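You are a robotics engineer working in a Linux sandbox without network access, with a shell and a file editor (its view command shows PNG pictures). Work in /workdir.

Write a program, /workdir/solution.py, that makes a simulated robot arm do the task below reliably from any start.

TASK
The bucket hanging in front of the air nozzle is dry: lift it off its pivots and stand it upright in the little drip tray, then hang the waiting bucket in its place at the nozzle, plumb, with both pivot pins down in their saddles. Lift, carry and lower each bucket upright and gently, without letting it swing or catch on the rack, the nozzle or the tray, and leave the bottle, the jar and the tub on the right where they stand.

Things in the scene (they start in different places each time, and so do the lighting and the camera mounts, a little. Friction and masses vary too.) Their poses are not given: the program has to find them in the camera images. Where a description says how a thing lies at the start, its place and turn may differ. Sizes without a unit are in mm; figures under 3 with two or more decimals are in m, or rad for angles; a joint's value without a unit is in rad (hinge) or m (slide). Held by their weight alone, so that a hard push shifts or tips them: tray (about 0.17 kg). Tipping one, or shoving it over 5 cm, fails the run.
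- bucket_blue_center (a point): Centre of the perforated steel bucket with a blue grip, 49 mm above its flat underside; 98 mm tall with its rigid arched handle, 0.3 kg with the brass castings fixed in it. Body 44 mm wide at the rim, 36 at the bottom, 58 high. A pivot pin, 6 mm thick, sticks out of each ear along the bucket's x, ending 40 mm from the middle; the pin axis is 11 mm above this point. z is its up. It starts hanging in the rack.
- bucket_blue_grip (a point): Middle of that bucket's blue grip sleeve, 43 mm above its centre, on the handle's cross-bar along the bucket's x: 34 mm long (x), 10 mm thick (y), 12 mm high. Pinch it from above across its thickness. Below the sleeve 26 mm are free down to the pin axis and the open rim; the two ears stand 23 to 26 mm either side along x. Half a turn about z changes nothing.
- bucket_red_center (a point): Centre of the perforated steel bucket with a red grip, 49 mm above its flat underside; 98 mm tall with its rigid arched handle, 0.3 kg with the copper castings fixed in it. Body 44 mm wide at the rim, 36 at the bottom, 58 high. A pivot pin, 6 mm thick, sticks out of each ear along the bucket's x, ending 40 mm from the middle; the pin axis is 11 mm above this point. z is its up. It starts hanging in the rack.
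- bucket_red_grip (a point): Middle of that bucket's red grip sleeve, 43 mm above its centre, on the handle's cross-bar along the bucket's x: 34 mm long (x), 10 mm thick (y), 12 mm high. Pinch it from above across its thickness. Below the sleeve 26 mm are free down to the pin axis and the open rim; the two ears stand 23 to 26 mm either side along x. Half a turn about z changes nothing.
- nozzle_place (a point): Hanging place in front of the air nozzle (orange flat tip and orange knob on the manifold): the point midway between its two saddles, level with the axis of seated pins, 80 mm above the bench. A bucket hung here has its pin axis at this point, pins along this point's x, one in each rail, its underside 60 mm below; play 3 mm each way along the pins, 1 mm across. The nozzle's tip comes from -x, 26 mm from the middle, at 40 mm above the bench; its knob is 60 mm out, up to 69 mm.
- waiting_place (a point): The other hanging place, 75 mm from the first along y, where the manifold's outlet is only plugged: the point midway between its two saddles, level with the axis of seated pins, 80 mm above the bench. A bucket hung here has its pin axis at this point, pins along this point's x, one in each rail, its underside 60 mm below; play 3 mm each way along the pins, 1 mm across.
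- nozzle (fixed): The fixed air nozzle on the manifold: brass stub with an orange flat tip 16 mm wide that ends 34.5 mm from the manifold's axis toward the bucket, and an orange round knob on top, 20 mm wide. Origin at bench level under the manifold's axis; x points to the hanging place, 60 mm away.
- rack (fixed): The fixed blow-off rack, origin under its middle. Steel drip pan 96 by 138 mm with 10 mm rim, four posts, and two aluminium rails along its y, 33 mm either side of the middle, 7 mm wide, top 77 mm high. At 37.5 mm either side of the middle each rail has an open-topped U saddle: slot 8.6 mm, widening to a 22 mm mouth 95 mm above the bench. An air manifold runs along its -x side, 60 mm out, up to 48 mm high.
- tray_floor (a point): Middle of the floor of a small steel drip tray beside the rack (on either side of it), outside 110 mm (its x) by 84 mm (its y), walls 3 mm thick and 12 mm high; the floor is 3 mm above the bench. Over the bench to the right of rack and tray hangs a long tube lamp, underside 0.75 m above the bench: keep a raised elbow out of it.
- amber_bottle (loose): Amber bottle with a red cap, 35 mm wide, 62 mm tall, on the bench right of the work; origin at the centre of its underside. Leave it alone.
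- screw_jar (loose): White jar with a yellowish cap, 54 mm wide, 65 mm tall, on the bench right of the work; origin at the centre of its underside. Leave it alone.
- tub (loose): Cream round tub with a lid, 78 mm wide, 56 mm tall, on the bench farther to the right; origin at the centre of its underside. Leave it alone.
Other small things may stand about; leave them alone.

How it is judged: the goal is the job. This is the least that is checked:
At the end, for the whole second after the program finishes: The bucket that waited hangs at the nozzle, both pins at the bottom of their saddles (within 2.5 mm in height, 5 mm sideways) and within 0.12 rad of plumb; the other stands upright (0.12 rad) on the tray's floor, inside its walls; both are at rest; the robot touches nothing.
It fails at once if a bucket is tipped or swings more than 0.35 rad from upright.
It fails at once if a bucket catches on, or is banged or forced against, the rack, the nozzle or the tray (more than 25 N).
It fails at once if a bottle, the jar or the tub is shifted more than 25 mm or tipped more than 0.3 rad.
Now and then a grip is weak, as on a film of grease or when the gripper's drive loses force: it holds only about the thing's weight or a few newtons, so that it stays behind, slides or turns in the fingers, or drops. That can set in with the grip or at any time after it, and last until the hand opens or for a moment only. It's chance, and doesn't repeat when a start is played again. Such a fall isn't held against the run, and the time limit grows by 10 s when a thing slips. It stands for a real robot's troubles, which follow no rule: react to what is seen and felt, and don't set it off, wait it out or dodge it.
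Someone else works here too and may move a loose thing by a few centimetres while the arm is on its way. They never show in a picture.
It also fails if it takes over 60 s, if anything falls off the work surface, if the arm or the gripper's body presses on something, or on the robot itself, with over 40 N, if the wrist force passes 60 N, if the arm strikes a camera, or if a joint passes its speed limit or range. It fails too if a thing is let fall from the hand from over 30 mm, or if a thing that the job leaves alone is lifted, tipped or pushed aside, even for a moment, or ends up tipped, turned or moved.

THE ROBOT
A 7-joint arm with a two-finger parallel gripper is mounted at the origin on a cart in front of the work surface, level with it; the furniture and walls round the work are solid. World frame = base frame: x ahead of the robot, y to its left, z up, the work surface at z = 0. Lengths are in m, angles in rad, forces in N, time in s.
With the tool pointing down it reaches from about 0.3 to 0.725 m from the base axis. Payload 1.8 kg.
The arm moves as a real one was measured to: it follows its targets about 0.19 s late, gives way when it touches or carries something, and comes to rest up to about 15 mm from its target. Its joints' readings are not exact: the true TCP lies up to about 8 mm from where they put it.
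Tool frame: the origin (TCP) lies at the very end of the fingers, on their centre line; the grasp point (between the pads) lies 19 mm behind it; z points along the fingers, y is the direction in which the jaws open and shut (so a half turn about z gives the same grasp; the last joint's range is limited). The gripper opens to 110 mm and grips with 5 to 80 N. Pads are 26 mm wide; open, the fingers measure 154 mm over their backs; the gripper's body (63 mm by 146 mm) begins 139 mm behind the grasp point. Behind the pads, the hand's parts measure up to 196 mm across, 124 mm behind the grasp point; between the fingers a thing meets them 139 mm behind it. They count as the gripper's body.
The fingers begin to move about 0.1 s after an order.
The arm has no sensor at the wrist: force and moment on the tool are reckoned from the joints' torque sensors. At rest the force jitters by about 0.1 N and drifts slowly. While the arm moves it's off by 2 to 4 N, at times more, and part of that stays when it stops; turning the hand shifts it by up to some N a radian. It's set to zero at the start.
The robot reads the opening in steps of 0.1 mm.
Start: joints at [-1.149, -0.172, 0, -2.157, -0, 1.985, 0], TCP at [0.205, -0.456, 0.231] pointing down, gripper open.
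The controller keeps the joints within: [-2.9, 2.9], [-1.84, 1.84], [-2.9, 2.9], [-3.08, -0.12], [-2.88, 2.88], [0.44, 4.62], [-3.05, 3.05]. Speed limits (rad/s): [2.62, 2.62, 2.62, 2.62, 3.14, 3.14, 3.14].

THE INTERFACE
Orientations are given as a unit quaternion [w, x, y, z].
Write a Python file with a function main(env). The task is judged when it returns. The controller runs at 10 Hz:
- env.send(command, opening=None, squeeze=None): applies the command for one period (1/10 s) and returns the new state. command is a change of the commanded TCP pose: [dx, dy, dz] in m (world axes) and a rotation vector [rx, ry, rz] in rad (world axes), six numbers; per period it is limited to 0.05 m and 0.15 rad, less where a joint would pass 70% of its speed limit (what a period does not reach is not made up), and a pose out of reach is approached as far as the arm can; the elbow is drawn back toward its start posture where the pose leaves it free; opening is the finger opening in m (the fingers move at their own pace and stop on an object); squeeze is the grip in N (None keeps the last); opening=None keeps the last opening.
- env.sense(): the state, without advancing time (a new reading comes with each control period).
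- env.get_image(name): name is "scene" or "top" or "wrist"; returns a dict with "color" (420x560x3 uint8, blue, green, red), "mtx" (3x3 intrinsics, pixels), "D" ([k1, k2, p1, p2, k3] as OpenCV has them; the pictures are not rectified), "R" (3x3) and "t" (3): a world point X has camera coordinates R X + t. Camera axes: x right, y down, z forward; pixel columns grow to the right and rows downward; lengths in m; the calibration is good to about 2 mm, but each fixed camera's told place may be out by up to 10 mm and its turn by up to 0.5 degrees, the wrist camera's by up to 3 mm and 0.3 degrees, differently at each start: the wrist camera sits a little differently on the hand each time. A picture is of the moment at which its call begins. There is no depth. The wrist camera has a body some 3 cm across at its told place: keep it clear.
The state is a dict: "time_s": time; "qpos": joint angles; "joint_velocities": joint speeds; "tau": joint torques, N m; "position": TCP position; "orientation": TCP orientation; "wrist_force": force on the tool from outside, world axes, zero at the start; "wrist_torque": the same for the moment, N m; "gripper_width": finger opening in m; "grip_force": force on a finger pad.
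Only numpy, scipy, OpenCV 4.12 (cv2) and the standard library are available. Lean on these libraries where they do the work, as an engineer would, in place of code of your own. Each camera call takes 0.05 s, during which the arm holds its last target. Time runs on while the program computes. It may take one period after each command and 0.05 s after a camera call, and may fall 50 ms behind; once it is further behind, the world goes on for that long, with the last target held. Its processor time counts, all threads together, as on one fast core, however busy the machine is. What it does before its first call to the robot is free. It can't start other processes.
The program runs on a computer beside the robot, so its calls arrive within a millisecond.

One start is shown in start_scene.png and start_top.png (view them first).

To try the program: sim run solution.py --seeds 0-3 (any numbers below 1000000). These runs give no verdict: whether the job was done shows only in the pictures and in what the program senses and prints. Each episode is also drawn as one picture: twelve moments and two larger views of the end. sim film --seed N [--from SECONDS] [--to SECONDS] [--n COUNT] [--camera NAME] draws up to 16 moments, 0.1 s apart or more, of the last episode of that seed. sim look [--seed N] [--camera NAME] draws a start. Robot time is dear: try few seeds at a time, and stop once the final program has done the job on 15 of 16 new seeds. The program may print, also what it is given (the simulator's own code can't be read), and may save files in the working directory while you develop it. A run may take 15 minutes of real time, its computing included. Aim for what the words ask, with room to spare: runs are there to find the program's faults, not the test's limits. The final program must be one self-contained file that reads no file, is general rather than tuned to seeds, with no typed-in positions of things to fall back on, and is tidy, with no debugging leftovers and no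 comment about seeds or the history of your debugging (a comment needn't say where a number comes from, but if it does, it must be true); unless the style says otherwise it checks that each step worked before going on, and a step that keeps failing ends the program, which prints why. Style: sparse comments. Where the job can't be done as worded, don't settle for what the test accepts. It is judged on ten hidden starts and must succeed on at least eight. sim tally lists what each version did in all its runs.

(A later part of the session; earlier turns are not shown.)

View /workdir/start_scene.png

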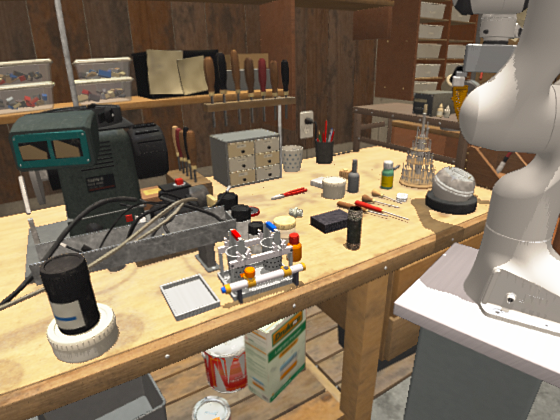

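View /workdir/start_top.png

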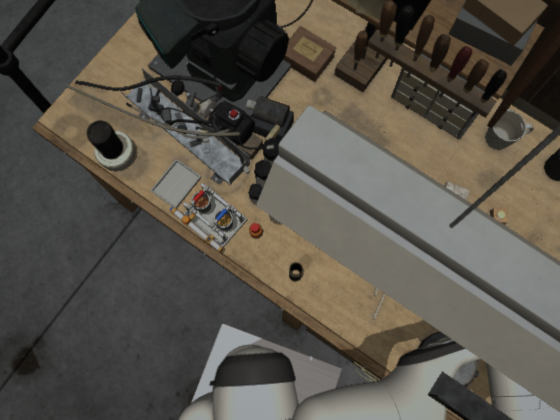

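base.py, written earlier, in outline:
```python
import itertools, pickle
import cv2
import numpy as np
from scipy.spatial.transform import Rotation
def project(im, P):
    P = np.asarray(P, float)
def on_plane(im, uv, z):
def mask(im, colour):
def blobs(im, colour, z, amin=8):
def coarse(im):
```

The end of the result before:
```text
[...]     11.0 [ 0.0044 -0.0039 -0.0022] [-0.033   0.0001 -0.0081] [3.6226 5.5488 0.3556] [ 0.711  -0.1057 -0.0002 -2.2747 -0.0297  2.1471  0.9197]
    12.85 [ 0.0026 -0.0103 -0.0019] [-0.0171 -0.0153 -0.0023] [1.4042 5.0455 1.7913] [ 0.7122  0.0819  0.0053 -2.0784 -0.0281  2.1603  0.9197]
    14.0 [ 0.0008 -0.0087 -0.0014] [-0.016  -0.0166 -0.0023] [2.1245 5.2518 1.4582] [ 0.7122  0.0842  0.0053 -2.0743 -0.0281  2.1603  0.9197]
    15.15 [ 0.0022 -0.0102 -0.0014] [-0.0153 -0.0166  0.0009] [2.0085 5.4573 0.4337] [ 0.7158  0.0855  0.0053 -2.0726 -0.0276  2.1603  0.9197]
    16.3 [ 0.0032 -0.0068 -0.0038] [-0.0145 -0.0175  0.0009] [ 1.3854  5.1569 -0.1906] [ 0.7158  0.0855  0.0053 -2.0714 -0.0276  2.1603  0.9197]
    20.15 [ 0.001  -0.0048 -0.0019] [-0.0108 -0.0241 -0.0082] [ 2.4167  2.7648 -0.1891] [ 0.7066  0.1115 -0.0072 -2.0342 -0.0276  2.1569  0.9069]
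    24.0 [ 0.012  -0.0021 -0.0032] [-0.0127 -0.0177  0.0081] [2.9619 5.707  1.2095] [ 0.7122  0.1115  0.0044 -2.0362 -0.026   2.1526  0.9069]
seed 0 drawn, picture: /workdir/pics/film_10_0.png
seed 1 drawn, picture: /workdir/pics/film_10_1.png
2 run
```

```bash
cd /workdir; ls d; python3 -c "
from base import *
import glob
for k,f in enumerate(sorted(glob.glob('d/p2*'))):
    log,ims,top=pickle.load(open(f,'rb')); o=[i['color'] for s,i in ims[2:11]]
    cv2.imwrite('m%d.png'%k,np.vstack([np.hstack(o[i:i+3]) for i in (0,3,6)]))
    print([s['gripper_width'] for s,i in ims])
"
```

View /workdir/m0.png

View /workdir/m1.png

View /workdir/pics/film_10_0.png

```text
p2_6840.pkl
p2_91686.pkl
start_23766.pkl
start_4434.pkl
start_61759.pkl
start_657.pkl
start_6840.pkl
start_74501.pkl
start_89781.pkl
start_91686.pkl
[0.110544, 0.110544, 0.110544, 0.110544, 0.110544, 0.110544, 0.040044, 0.010011, 0.00042300000000000004, 0.06006600000000001, 0.06006600000000001, 0.06006600000000001]
[0.110544, 0.110544, 0.110544, 0.110544, 0.110544, 0.110544, 0.040044, 0.010011, 0.00042300000000000004, 0.06006600000000001, 0.06006600000000001, 0.06006600000000001]
```

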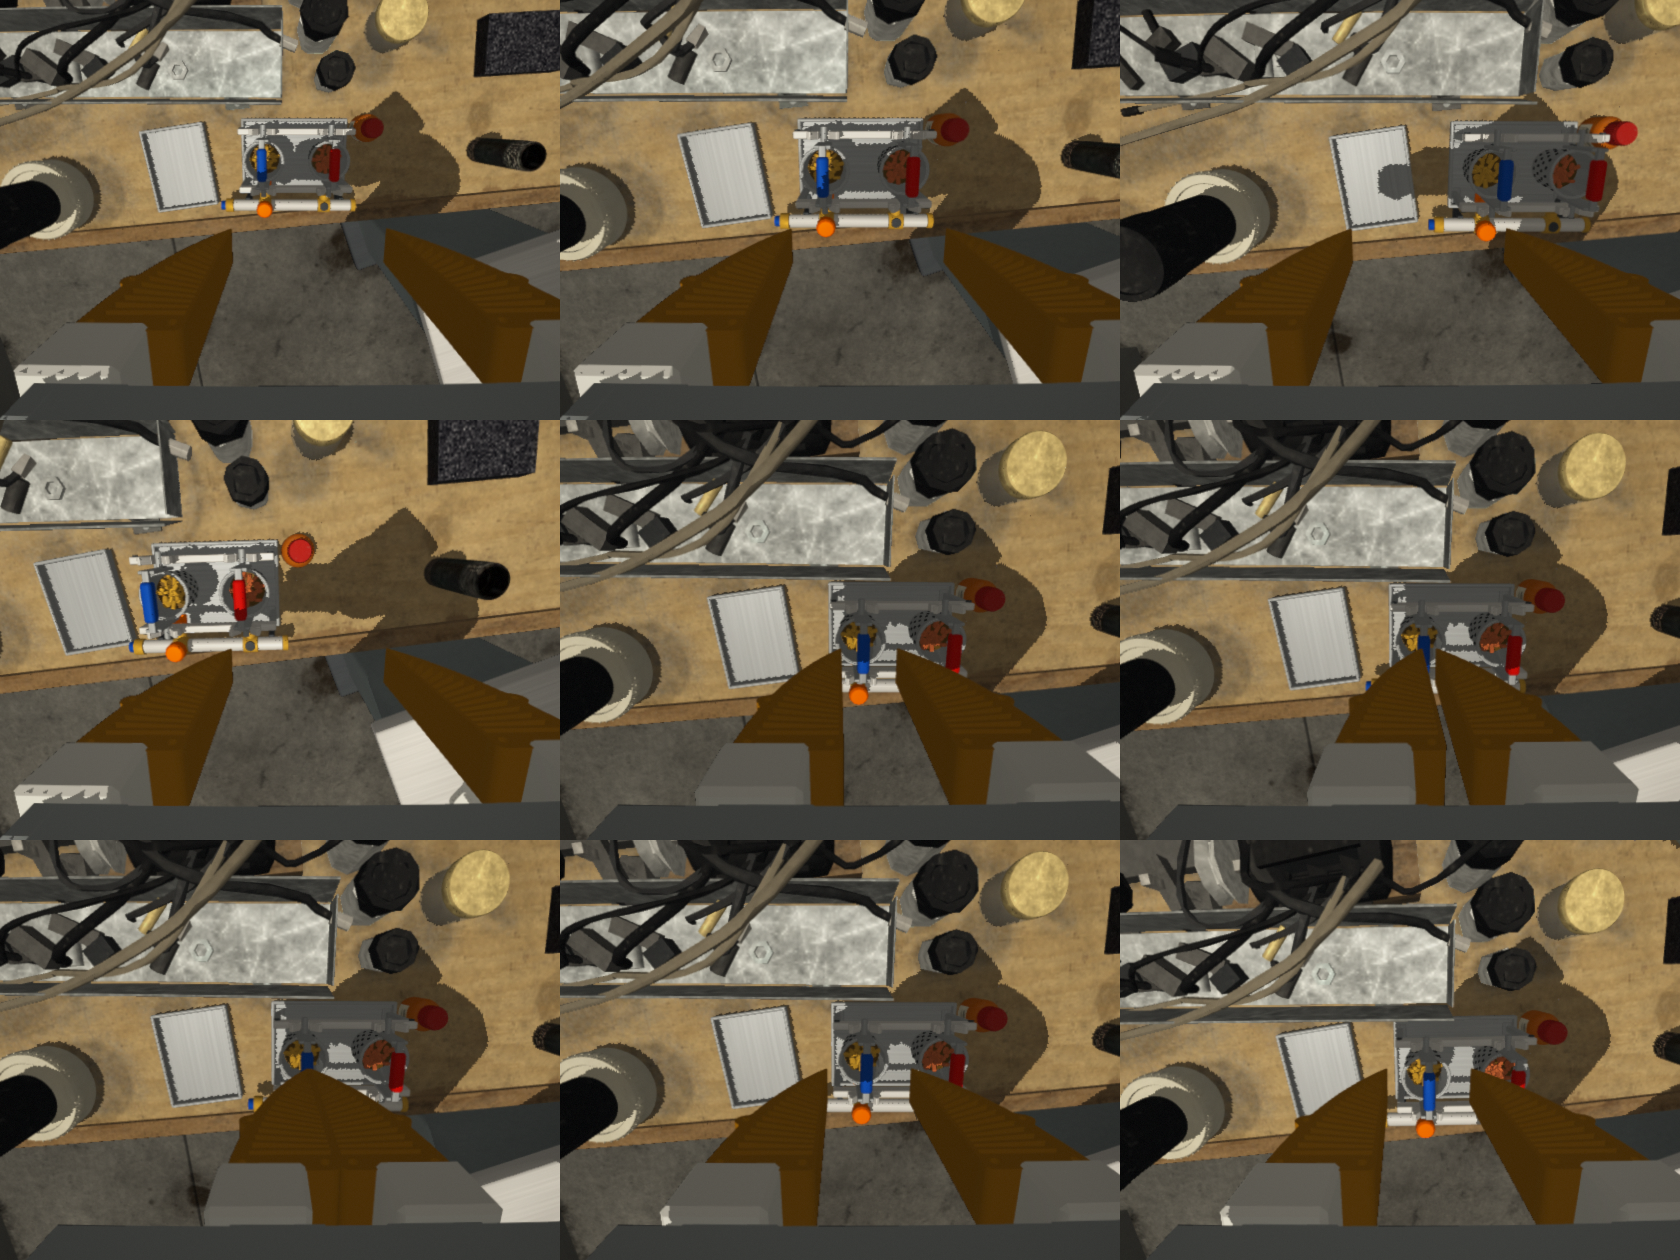

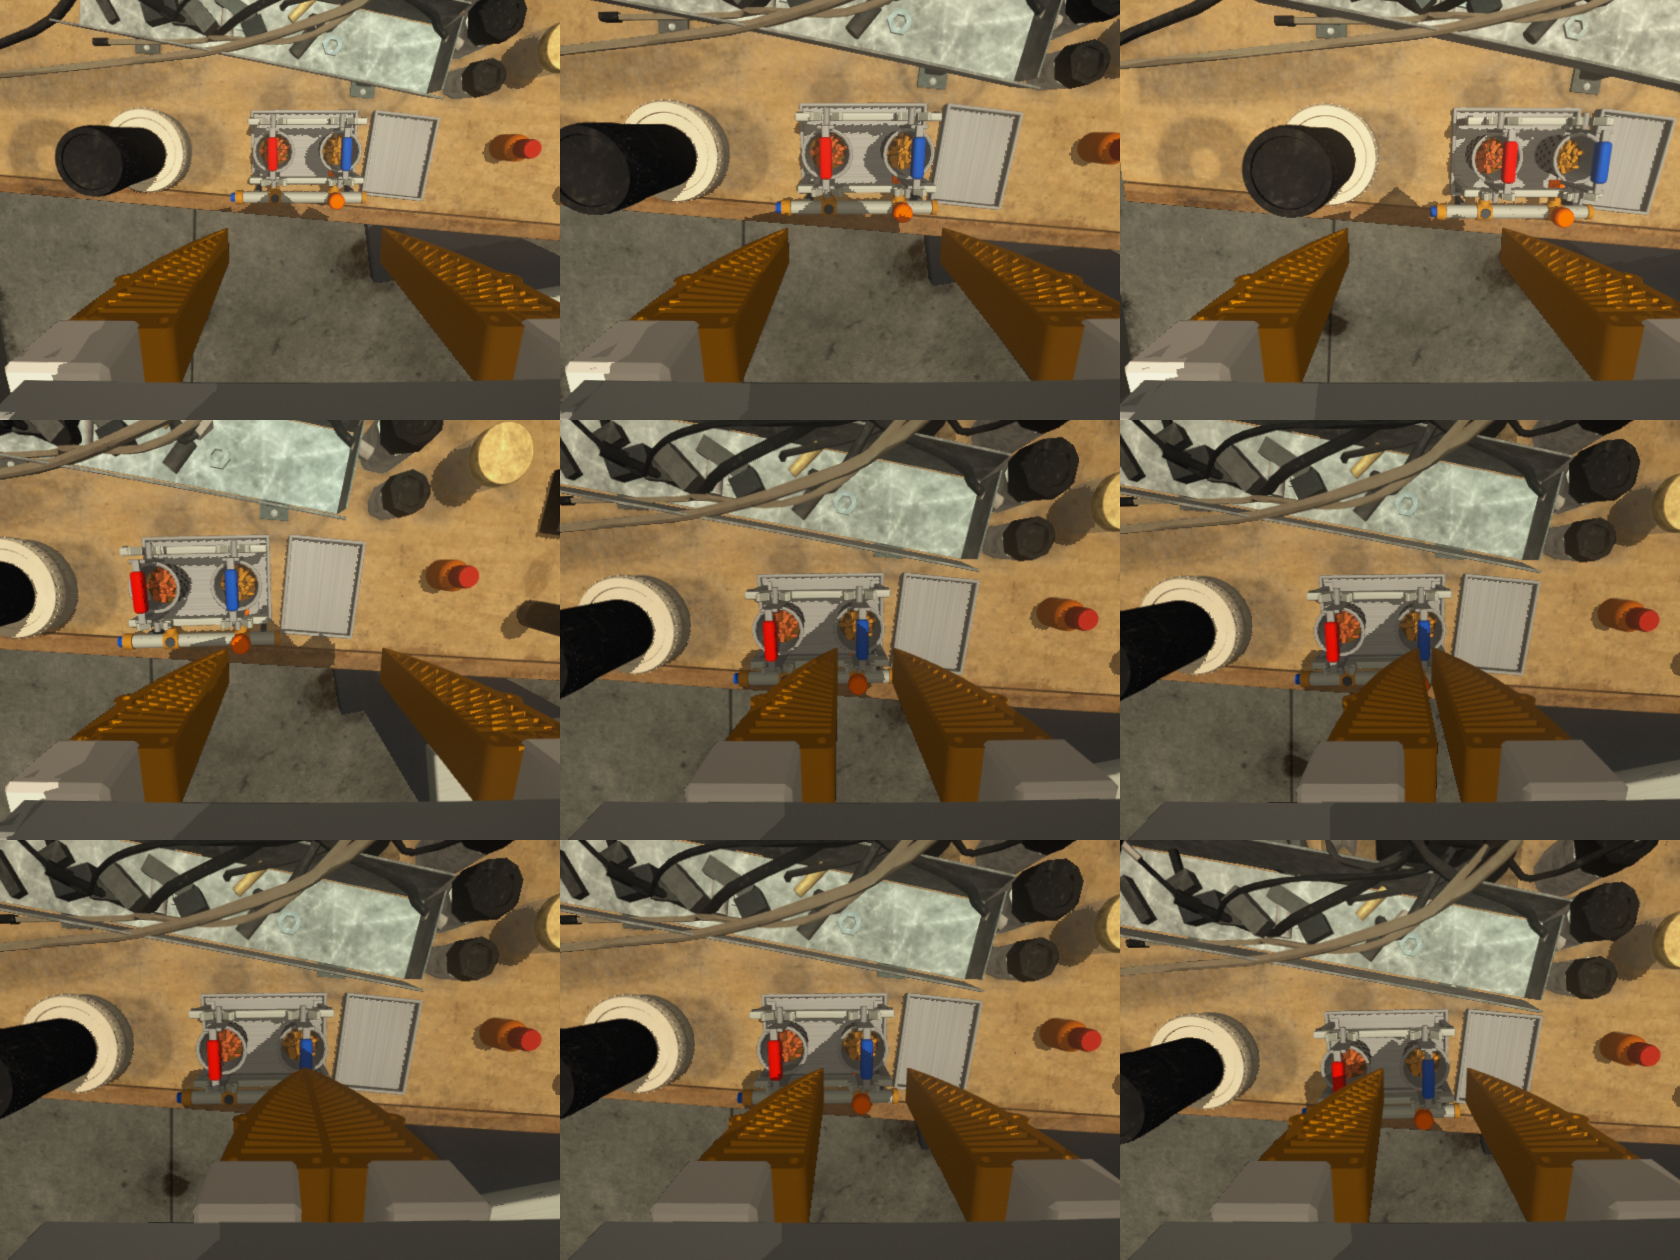

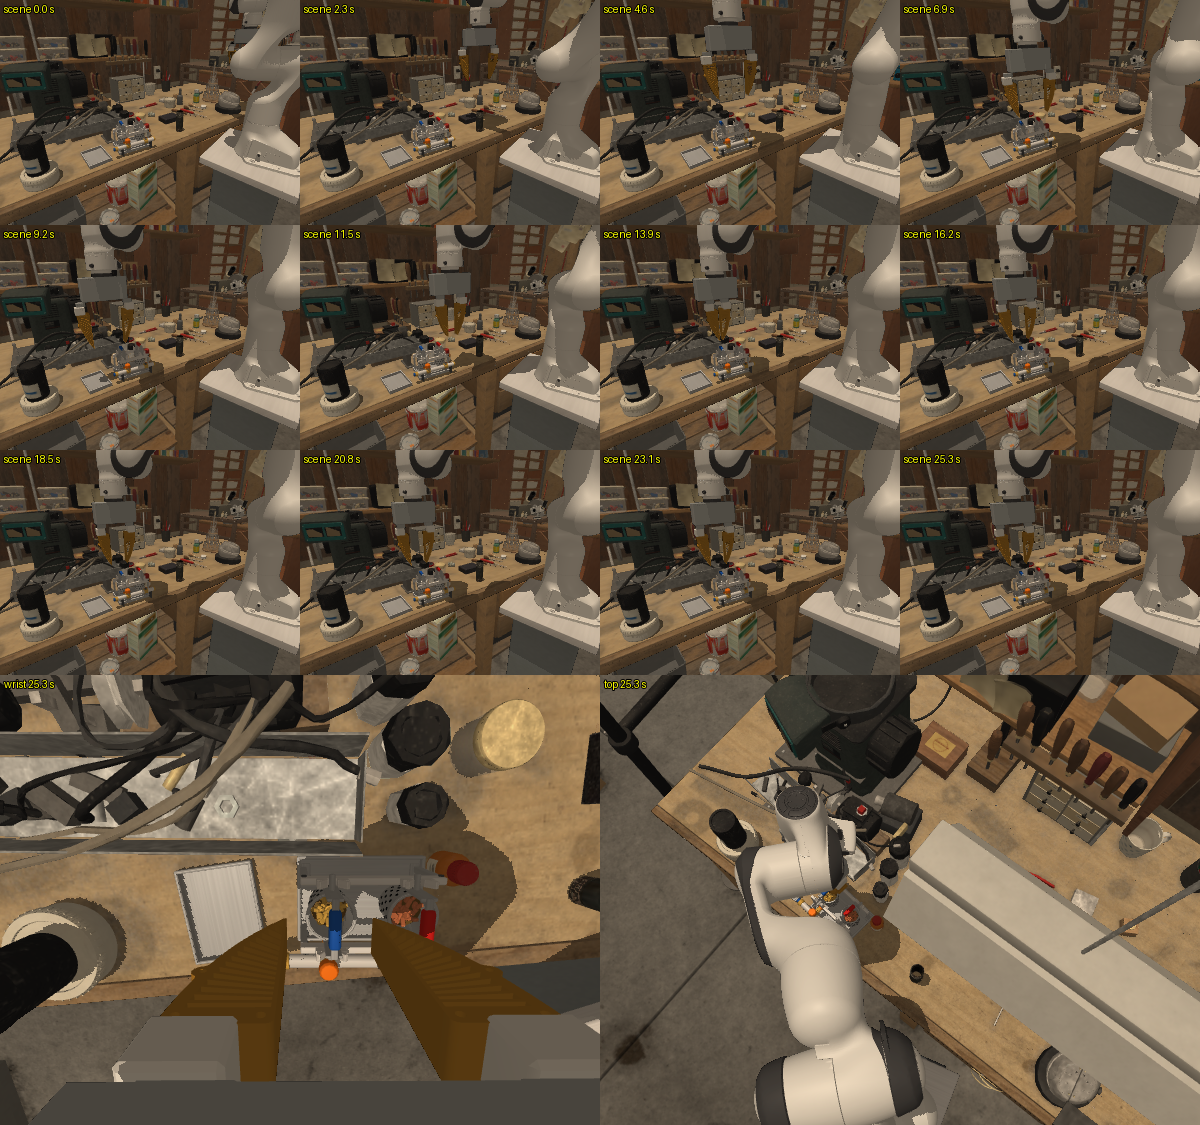

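```bash
cd /workdir; cat > kin.py <<'E'
import numpy as np
from scipy.spatial.transform import Rotation
DH=[(0,.333,0),(0,0,-np.pi/2),(0,.316,np.pi/2),(.0825,0,np.pi/2),(-.0825,.384,-np.pi/2),(0,0,np.pi/2),(.088,0,np.pi/2)]
TOOL=np.eye(4)
def fk(q):
    T=np.eye(4);Z=[];O=[]
    for (a,d,al),t in zip(DH,q):
        ca,sa,c,s=np.cos(al),np.sin(al),np.cos(t),np.sin(t)
        T=T@np.array([[c,-s,0,a],[s*ca,c*ca,-sa,-sa*d],[s*sa,c*sa,ca,ca*d],[0,0,0,1]]);Z.append(T[:3,2]);O.append(T[:3,3])
    T=T@TOOL;Z=np.array(Z);O=np.array(O)
    return T,np.vstack([np.cross(Z,T[:3,3]-O).T,Z.T])
E
cat > id.py <<'E'
import kin,pickle,glob,numpy as np
from kin import *
np.set_printoptions(precision=4,suppress=True,linewidth=200)
logs=[pickle.load(open(f,'rb')) for f in sorted(glob.glob('d/p2*'))]
for k in (0,50,200):
    s=logs[0][0][k][0];T=np.eye(4);T[:3,:3]=Rotation.from_quat(s['orientation'],scalar_first=True).as_matrix();T[:3,3]=s['position']
    print(np.linalg.inv(fk(s['qpos'])[0])@T)
for s,p,q in logs[1][0][60:240:2]: print('%.2f'%s['time_s'],s['qpos'],(s['position']-p)*1000,s['wrist_force'])
E
python3 id.py; python3 -c "import matplotlib"; python3 -c "
from base import *
import glob
o=[]
for k,f in enumerate(sorted(glob.glob('d/p2*'))):
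    log,ims,top=pickle.load(open(f,'rb')); o.append(np.hstack([ims[3][1]['color'][100:280,205:405],ims[10][1]['color'][150:330,200:400]]))
cv2.imwrite('m.png',cv2.resize(np.vstack(o),None,fx=4,fy=4,interpolation=cv2.INTER_CUBIC))
"
```

View /workdir/m.png

```text
[[ 1.     -0.      0.      0.    ]
 [ 0.      1.     -0.     -0.    ]
 [-0.      0.      1.      0.3483]
 [ 0.      0.      0.      1.    ]]
[[ 1.      0.     -0.     -0.    ]
 [-0.      1.     -0.     -0.    ]
 [ 0.      0.      1.      0.3483]
 [ 0.      0.      0.      1.    ]]
[[ 1.     -0.     -0.     -0.    ]
 [ 0.      1.     -0.     -0.    ]
 [ 0.      0.      1.      0.3483]
 [ 0.      0.      0.      1.    ]]
6.30 [ 0.5125  0.1144  0.3075 -2.0058 -0.0151  2.0976  1.0026] [-4.3311 -1.0811  0.1973] [ 0.8416  5.3915 -0.5513]
6.50 [ 0.5337  0.1144  0.2862 -2.0058 -0.0151  2.0987  1.0026] [-3.8459 -1.1513 -0.1148] [ 1.2065  5.0662 -0.2751]
6.70 [ 0.5533  0.1144  0.2662 -2.0058 -0.0151  2.0992  1.0026] [-3.4172 -1.4635 -0.4314] [1.4859 5.476  0.0437]
6.95 [ 0.5749  0.1144  0.2442 -2.0058 -0.0151  2.0997  1.0026] [-3.4889 -4.5471 -0.7526] [2.2559 5.8593 0.0414]
7.15 [ 0.5909  0.1146  0.2314 -2.0054 -0.0151  2.1018  1.0044] [ -7.5696 -21.3445  -0.7269] [ 2.2367  4.289  -0.1944]
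7.35 [ 0.6192  0.1352  0.2219 -1.975  -0.0163  2.1018  1.0231] [-13.3355 -33.8863   1.4056] [1.9759 2.861  0.1213]
7.55 [ 0.6573  0.194   0.2144 -1.8974 -0.0275  2.0992  1.0552] [-13.7378 -31.9299   2.6933] [ 1.9533  4.1224 -0.2269]
7.75 [ 0.6955  0.2681  0.204  -1.799  -0.0391  2.0754  1.0835] [-12.4757 -22.3961   1.2158] [3.2972 4.0665 1.154 ]
7.95 [ 0.7249  0.3262  0.1903 -1.7204 -0.0436  2.0524  1.098 ] [-8.5616 -6.2826 -1.065 ] [3.3667 3.686  0.6427]
8.15 [ 0.7407  0.3492  0.1757 -1.6899 -0.0436  2.0429  1.0993] [-4.9592 -1.1809 -2.907 ] [2.7907 5.3132 1.0407]
8.35 [ 0.7513  0.3518  0.1625 -1.684  -0.0436  2.0395  1.0993] [-2.7415 -1.8276 -2.5531] [1.9995 4.2179 0.6214]
8.55 [ 0.7622  0.3518  0.1506 -1.6823 -0.0436  2.0386  1.0993] [-1.8498 -2.1324 -2.2444] [1.598  4.762  0.8043]
8.80 [ 0.7744  0.3518  0.1375 -1.682  -0.0436  2.0386  1.0993] [-0.6726 -0.1299 -2.4707] [1.3733 5.2348 0.6085]
9.00 [ 0.7797  0.3518  0.1289 -1.682  -0.0436  2.0386  1.0993] [ 4.4358 16.3036 -2.7093] [1.1297 5.5865 0.1429]
9.20 [ 0.7799  0.339   0.1144 -1.7049 -0.0436  2.0386  1.0984] [12.3942 34.5757 -5.4752] [3.0884 6.132  0.9128]
9.40 [ 0.7774  0.2797  0.0907 -1.7894 -0.0436  2.0476  1.0783] [16.4605 41.9821 -6.5803] [ 1.7201  6.207  -1.1865]
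9.60 [ 0.7616  0.1886  0.0691 -1.9112 -0.0403  2.0746  1.0418] [19.593  42.4637 -4.7143] [2.7903 6.0035 0.1403]
9.80 [ 0.7422  0.0906  0.0455 -2.0381 -0.0332  2.101   0.9977] [19.3575 35.9174 -3.5012] [1.0499 4.4335 0.248 ]
10.00 [ 0.7258  0.0024  0.0228 -2.148  -0.03    2.1214  0.958 ] [16.0211 24.0824 -3.071 ] [ 2.8327  4.8469 -0.6354]
10.20 [ 0.7146 -0.0643  0.006  -2.2268 -0.0298  2.1346  0.9302] [10.5236  7.621  -2.6343] [ 3.9339  4.6621 -0.6881]
10.40 [ 0.711  -0.0987 -0.0002 -2.2654 -0.0298  2.1421  0.92  ] [ 5.6221 -2.863  -1.9308] [2.7118 4.2497 0.2383]
10.60 [ 0.711  -0.1057 -0.0002 -2.2738 -0.0297  2.1457  0.9197] [ 4.3397 -3.9236 -1.913 ] [3.3285 5.937  0.3236]
10.80 [ 0.711  -0.1057 -0.0002 -2.2747 -0.0297  2.1469  0.9197] [ 4.3311 -3.9117 -2.1961] [3.5582 5.2682 0.4973]
11.00 [ 0.711  -0.1057 -0.0002 -2.2747 -0.0297  2.1471  0.9197] [ 4.3569 -3.8884 -2.1927] [3.6226 5.5488 0.3556]
11.25 [ 0.711  -0.1057 -0.0002 -2.2747 -0.0297  2.1479  0.9197] [-0.7223 -9.3461 -1.0895] [3.3207 5.0653 0.0708]
11.45 [ 0.711  -0.1049 -0.0002 -2.2742 -0.0295  2.1554  0.9197] [-11.3176 -20.9287   1.8375] [2.9651 3.9595 0.3767]
11.65 [ 0.711  -0.0794 -0.0001 -2.2464 -0.0293  2.1603  0.9197] [-18.0851 -29.6688   4.8642] [ 2.1099  3.3293 -0.2892]
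11.85 [ 0.711  -0.0214  0.0022 -2.1844 -0.0287  2.1603  0.9197] [-15.9562 -28.6862   5.3216] [1.8891 3.0087 0.9825]
12.05 [ 0.7112  0.0391  0.0048 -2.1221 -0.0282  2.1603  0.9197] [ -7.266  -20.0044   1.964 ] [2.4834 3.9255 0.7198]
12.25 [ 0.7119  0.0745  0.0053 -2.0871 -0.0281  2.1603  0.9197] [  0.437  -12.3718  -1.7614] [2.2738 5.0527 0.2071]
12.45 [ 0.712   0.0819  0.0053 -2.0795 -0.0281  2.1603  0.9197] [  2.2389 -10.7518  -2.394 ] [1.5803 4.2651 1.1149]
12.65 [ 0.7121  0.0819  0.0053 -2.0784 -0.0281  2.1603  0.9197] [  2.5817 -10.3773  -1.931 ] [1.4134 5.025  1.7981]
12.85 [ 0.7122  0.0819  0.0053 -2.0784 -0.0281  2.1603  0.9197] [  2.5594 -10.3105  -1.9085] [1.4042 5.0455 1.7913]
13.10 [ 0.7122  0.0819  0.0053 -2.0783 -0.0281  2.1603  0.9197] [ 0.3923 -9.8453 -1.8601] [1.3485 4.9035 1.5841]
13.30 [ 0.7122  0.0823  0.0053 -2.0765 -0.0281  2.1603  0.9197] [ 0.2107 -9.194  -1.3291] [1.5154 5.2318 1.6334]
13.50 [ 0.7122  0.0835  0.0053 -2.0748 -0.0281  2.1603  0.9197] [ 0.7004 -8.7666 -1.2119] [1.9511 5.1442 2.0059]
13.70 [ 0.7122  0.0841  0.0053 -2.0744 -0.0281  2.1603  0.9197] [ 0.7485 -8.7205 -1.3731] [2.0622 5.0999 1.5733]
13.90 [ 0.7122  0.0842  0.0053 -2.0744 -0.0281  2.1603  0.9197] [ 0.7584 -8.7123 -1.3841] [2.0428 5.3074 1.4325]
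14.15 [ 0.7122  0.0842  0.0053 -2.0743 -0.0281  2.1603  0.9197] [ 1.3931 -9.6107 -1.3711] [2.0982 5.2387 1.4097]
14.35 [ 0.7124  0.0844  0.0053 -2.074  -0.0281  2.1603  0.9197] [  3.2059 -12.0203  -1.3263] [1.9792 5.0014 1.4695]
14.55 [ 0.7149  0.0851  0.0053 -2.073  -0.0277  2.1603  0.9197] [  2.4938 -10.6771  -1.3143] [1.7209 5.3918 0.2707]
14.75 [ 0.7158  0.0855  0.0053 -2.0727 -0.0276  2.1603  0.9197] [  2.2098 -10.2053  -1.3688] [2.2141 5.4749 0.4271]
14.95 [ 0.7158  0.0855  0.0053 -2.0726 -0.0276  2.1603  0.9197] [  2.2196 -10.1959  -1.3742] [2.1333 5.6613 0.4726]
15.15 [ 0.7158  0.0855  0.0053 -2.0726 -0.0276  2.1603  0.9197] [  2.226  -10.192   -1.3675] [2.0085 5.4573 0.4337]
15.40 [ 0.7158  0.0855  0.0053 -2.0725 -0.0276  2.1603  0.9197] [ 2.6602 -7.9825 -3.5567] [2.149  5.5547 0.3632]
15.60 [ 0.7158  0.0855  0.0053 -2.0719 -0.0276  2.1603  0.9197] [ 3.0566 -6.9959 -4.0227] [1.9459 4.9679 0.0132]
15.80 [ 0.7158  0.0855  0.0053 -2.0714 -0.0276  2.1603  0.9197] [ 3.2233 -6.8462 -3.8168] [ 1.6308  5.1576 -0.227 ]
16.00 [ 0.7158  0.0855  0.0053 -2.0714 -0.0276  2.1603  0.9197] [ 3.2276 -6.8456 -3.8127] [ 1.4512  5.1191 -0.242 ]
16.20 [ 0.7158  0.0855  0.0053 -2.0714 -0.0276  2.1603  0.9197] [ 3.2286 -6.845  -3.8106] [ 1.3405  5.1066 -0.2048]
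16.45 [ 0.7158  0.0855  0.0053 -2.0714 -0.0276  2.1603  0.9197] [ 3.1636 -6.8316 -3.8101] [ 1.4649  5.1007 -0.157 ]
16.65 [ 0.7158  0.0856  0.0053 -2.0714 -0.0276  2.1603  0.9197] [ 2.687  -6.7324 -3.7993] [ 1.3426  5.2166 -0.0735]
16.85 [ 0.7158  0.0855  0.0053 -2.071  -0.0276  2.1603  0.9197] [ 1.9148 -6.4461 -3.6331] [1.1517 5.2082 0.0101]
17.05 [ 0.7158  0.0855  0.0053 -2.0702 -0.0276  2.1603  0.9197] [ 0.9445 -5.9632 -3.2833] [1.1139 4.8743 0.2317]
17.25 [ 0.7158  0.0855  0.0046 -2.0692 -0.0276  2.1603  0.9197] [ 0.081  -5.661  -2.7997] [1.0341 5.5221 0.2094]
17.45 [ 0.7158  0.0855  0.0028 -2.0679 -0.0276  2.1603  0.9197] [-0.499  -5.7215 -2.2098] [ 1.5504  5.3455 -0.0781]
17.65 [ 0.7158  0.0861  0.0008 -2.066  -0.0276  2.1603  0.9197] [-1.0344 -5.6951 -1.6476] [ 1.4468  5.033  -0.2913]
17.85 [ 0.7158  0.0886 -0.0012 -2.0626 -0.0276  2.1603  0.9197] [-1.3368 -5.4326 -1.5491] [1.9992 6.338  0.3379]
18.05 [ 0.7158  0.0923 -0.0033 -2.0584 -0.0276  2.1603  0.9195] [-1.4506 -5.0679 -1.6868] [1.2524 5.7227 0.0155]
18.25 [ 0.7154  0.096  -0.0051 -2.054  -0.0276  2.1603  0.9177] [-1.3735 -4.7406 -1.772 ] [2.0033 4.3381 0.6914]
18.45 [ 0.7137  0.0995 -0.0061 -2.0497 -0.0276  2.1603  0.9152] [-1.0517 -4.6182 -1.8108] [0.7979 4.1518 0.7494]
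18.65 [ 0.7119  0.1028 -0.0067 -2.0456 -0.0276  2.1598  0.9127] [-0.7181 -4.6399 -1.8468] [1.7506 4.3017 0.429 ]
18.85 [ 0.7102  0.1057 -0.007  -2.0418 -0.0276  2.1589  0.9106] [-0.438  -4.6721 -1.8575] [2.3577 3.8111 0.105 ]
19.05 [ 0.7087  0.1081 -0.0072 -2.0386 -0.0276  2.1581  0.9089] [-0.0934 -4.6958 -1.8654] [ 2.2926  3.1311 -0.0803]
19.25 [ 0.7075  0.11   -0.0072 -2.0362 -0.0276  2.1575  0.9077] [ 0.3302 -4.728  -1.8885] [2.2208 3.041  0.5749]
19.45 [ 0.7069  0.1111 -0.0072 -2.0347 -0.0276  2.1571  0.9071] [ 0.782  -4.773  -1.9183] [2.712  2.86   0.0523]
19.65 [ 0.7067  0.1115 -0.0072 -2.0343 -0.0276  2.157   0.907 ] [ 0.9144 -4.7674 -1.9389] [2.6622 2.9315 0.013 ]
19.85 [ 0.7067  0.1115 -0.0072 -2.0342 -0.0276  2.157   0.907 ] [ 0.9295 -4.7755 -1.9305] [2.5211 2.7957 0.0042]
20.05 [ 0.7066  0.1115 -0.0072 -2.0342 -0.0276  2.1569  0.9069] [ 0.9624 -4.8153 -1.9292] [ 2.4008  2.7577 -0.0442]
20.30 [ 0.7065  0.1115 -0.0072 -2.0342 -0.0276  2.1569  0.9069] [ 1.0706 -4.8799 -1.9259] [ 2.3531  2.7923 -0.2711]
20.50 [ 0.7065  0.1115 -0.0072 -2.0342 -0.0276  2.1569  0.9069] [ 1.5536 -4.9824 -1.9297] [ 2.4132  2.7892 -0.2414]
20.70 [ 0.7065  0.1115 -0.0072 -2.0342 -0.0276  2.1568  0.9069] [ 2.4251 -5.1818 -1.941 ] [2.448  2.5598 0.084 ]
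20.90 [ 0.7065  0.1115 -0.0072 -2.0342 -0.0276  2.1565  0.9069] [ 3.6199 -5.4677 -1.9625] [ 2.4082  2.3011 -0.1064]
21.10 [ 0.7065  0.1115 -0.0072 -2.0342 -0.0276  2.1562  0.9069] [ 5.0738 -5.825  -1.9907] [2.4657 2.2718 0.0067]
21.30 [ 0.7065  0.1115 -0.0072 -2.0342 -0.0276  2.1559  0.9069] [ 6.7074 -6.2219 -2.0249] [ 2.652   2.5524 -0.0434]
21.50 [ 0.7065  0.1115 -0.0059 -2.0342 -0.0276  2.1554  0.9069] [ 7.9959 -6.0953 -2.0684] [2.1898 3.1081 0.4587]
21.70 [ 0.7065  0.1115 -0.0036 -2.0342 -0.0276  2.1549  0.9069] [ 8.9673 -5.5397 -2.1167] [2.2168 3.1704 0.5442]
21.90 [ 0.7065  0.1115 -0.0015 -2.0342 -0.0276  2.1544  0.9069] [ 9.9765 -5.0401 -2.1638] [2.4928 3.9236 0.8182]
22.10 [ 0.7065  0.1115  0.0006 -2.0342 -0.0275  2.1539  0.9069] [10.9379 -4.5623 -2.2132] [2.5308 4.0767 0.2298]
22.30 [ 0.7065  0.1115  0.0025 -2.0342 -0.0272  2.1534  0.9069] [11.7525 -4.0431 -2.2604] [2.6481 3.8309 0.4851]
22.50 [ 0.7076  0.1115  0.0036 -2.0342 -0.0269  2.153   0.9069] [12.3493 -3.4615 -2.304 ] [2.4252 4.1202 0.6924]
22.70 [ 0.709   0.1115  0.0041 -2.0342 -0.0266  2.1526  0.9069] [12.6991 -2.8436 -2.3574] [2.3675 4.8425 0.6211]
22.90 [ 0.7103  0.1115  0.0044 -2.0349 -0.0263  2.1526  0.9069] [12.7241 -2.4894 -2.6699] [3.1107 5.055  1.1189]
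23.10 [ 0.7113  0.1115  0.0044 -2.0357 -0.0262  2.1526  0.9069] [12.4866 -2.3304 -3.036 ] [2.3964 5.8885 1.4708]
23.30 [ 0.7119  0.1115  0.0044 -2.0361 -0.0261  2.1526  0.9069] [12.1716 -2.1989 -3.2186] [2.7646 5.6979 1.3673]
23.50 [ 0.7121  0.1115  0.0044 -2.0362 -0.026   2.1526  0.9069] [12.0987 -2.1568 -3.2449] [2.689  5.6527 1.3454]
23.70 [ 0.7121  0.1115  0.0044 -2.0362 -0.026   2.1526  0.9069] [12.0871 -2.1433 -3.2456] [2.8811 5.6698 1.2467]
23.90 [ 0.7122  0.1115  0.0044 -2.0362 -0.026   2.1526  0.9069] [12.0529 -2.1049 -3.2469] [2.9814 5.4893 1.2311]
Traceback (most recent call last):
  File "<string>", line 1, in <module>
    import matplotlib
ModuleNotFoundError: No module named 'matplotlib'
```

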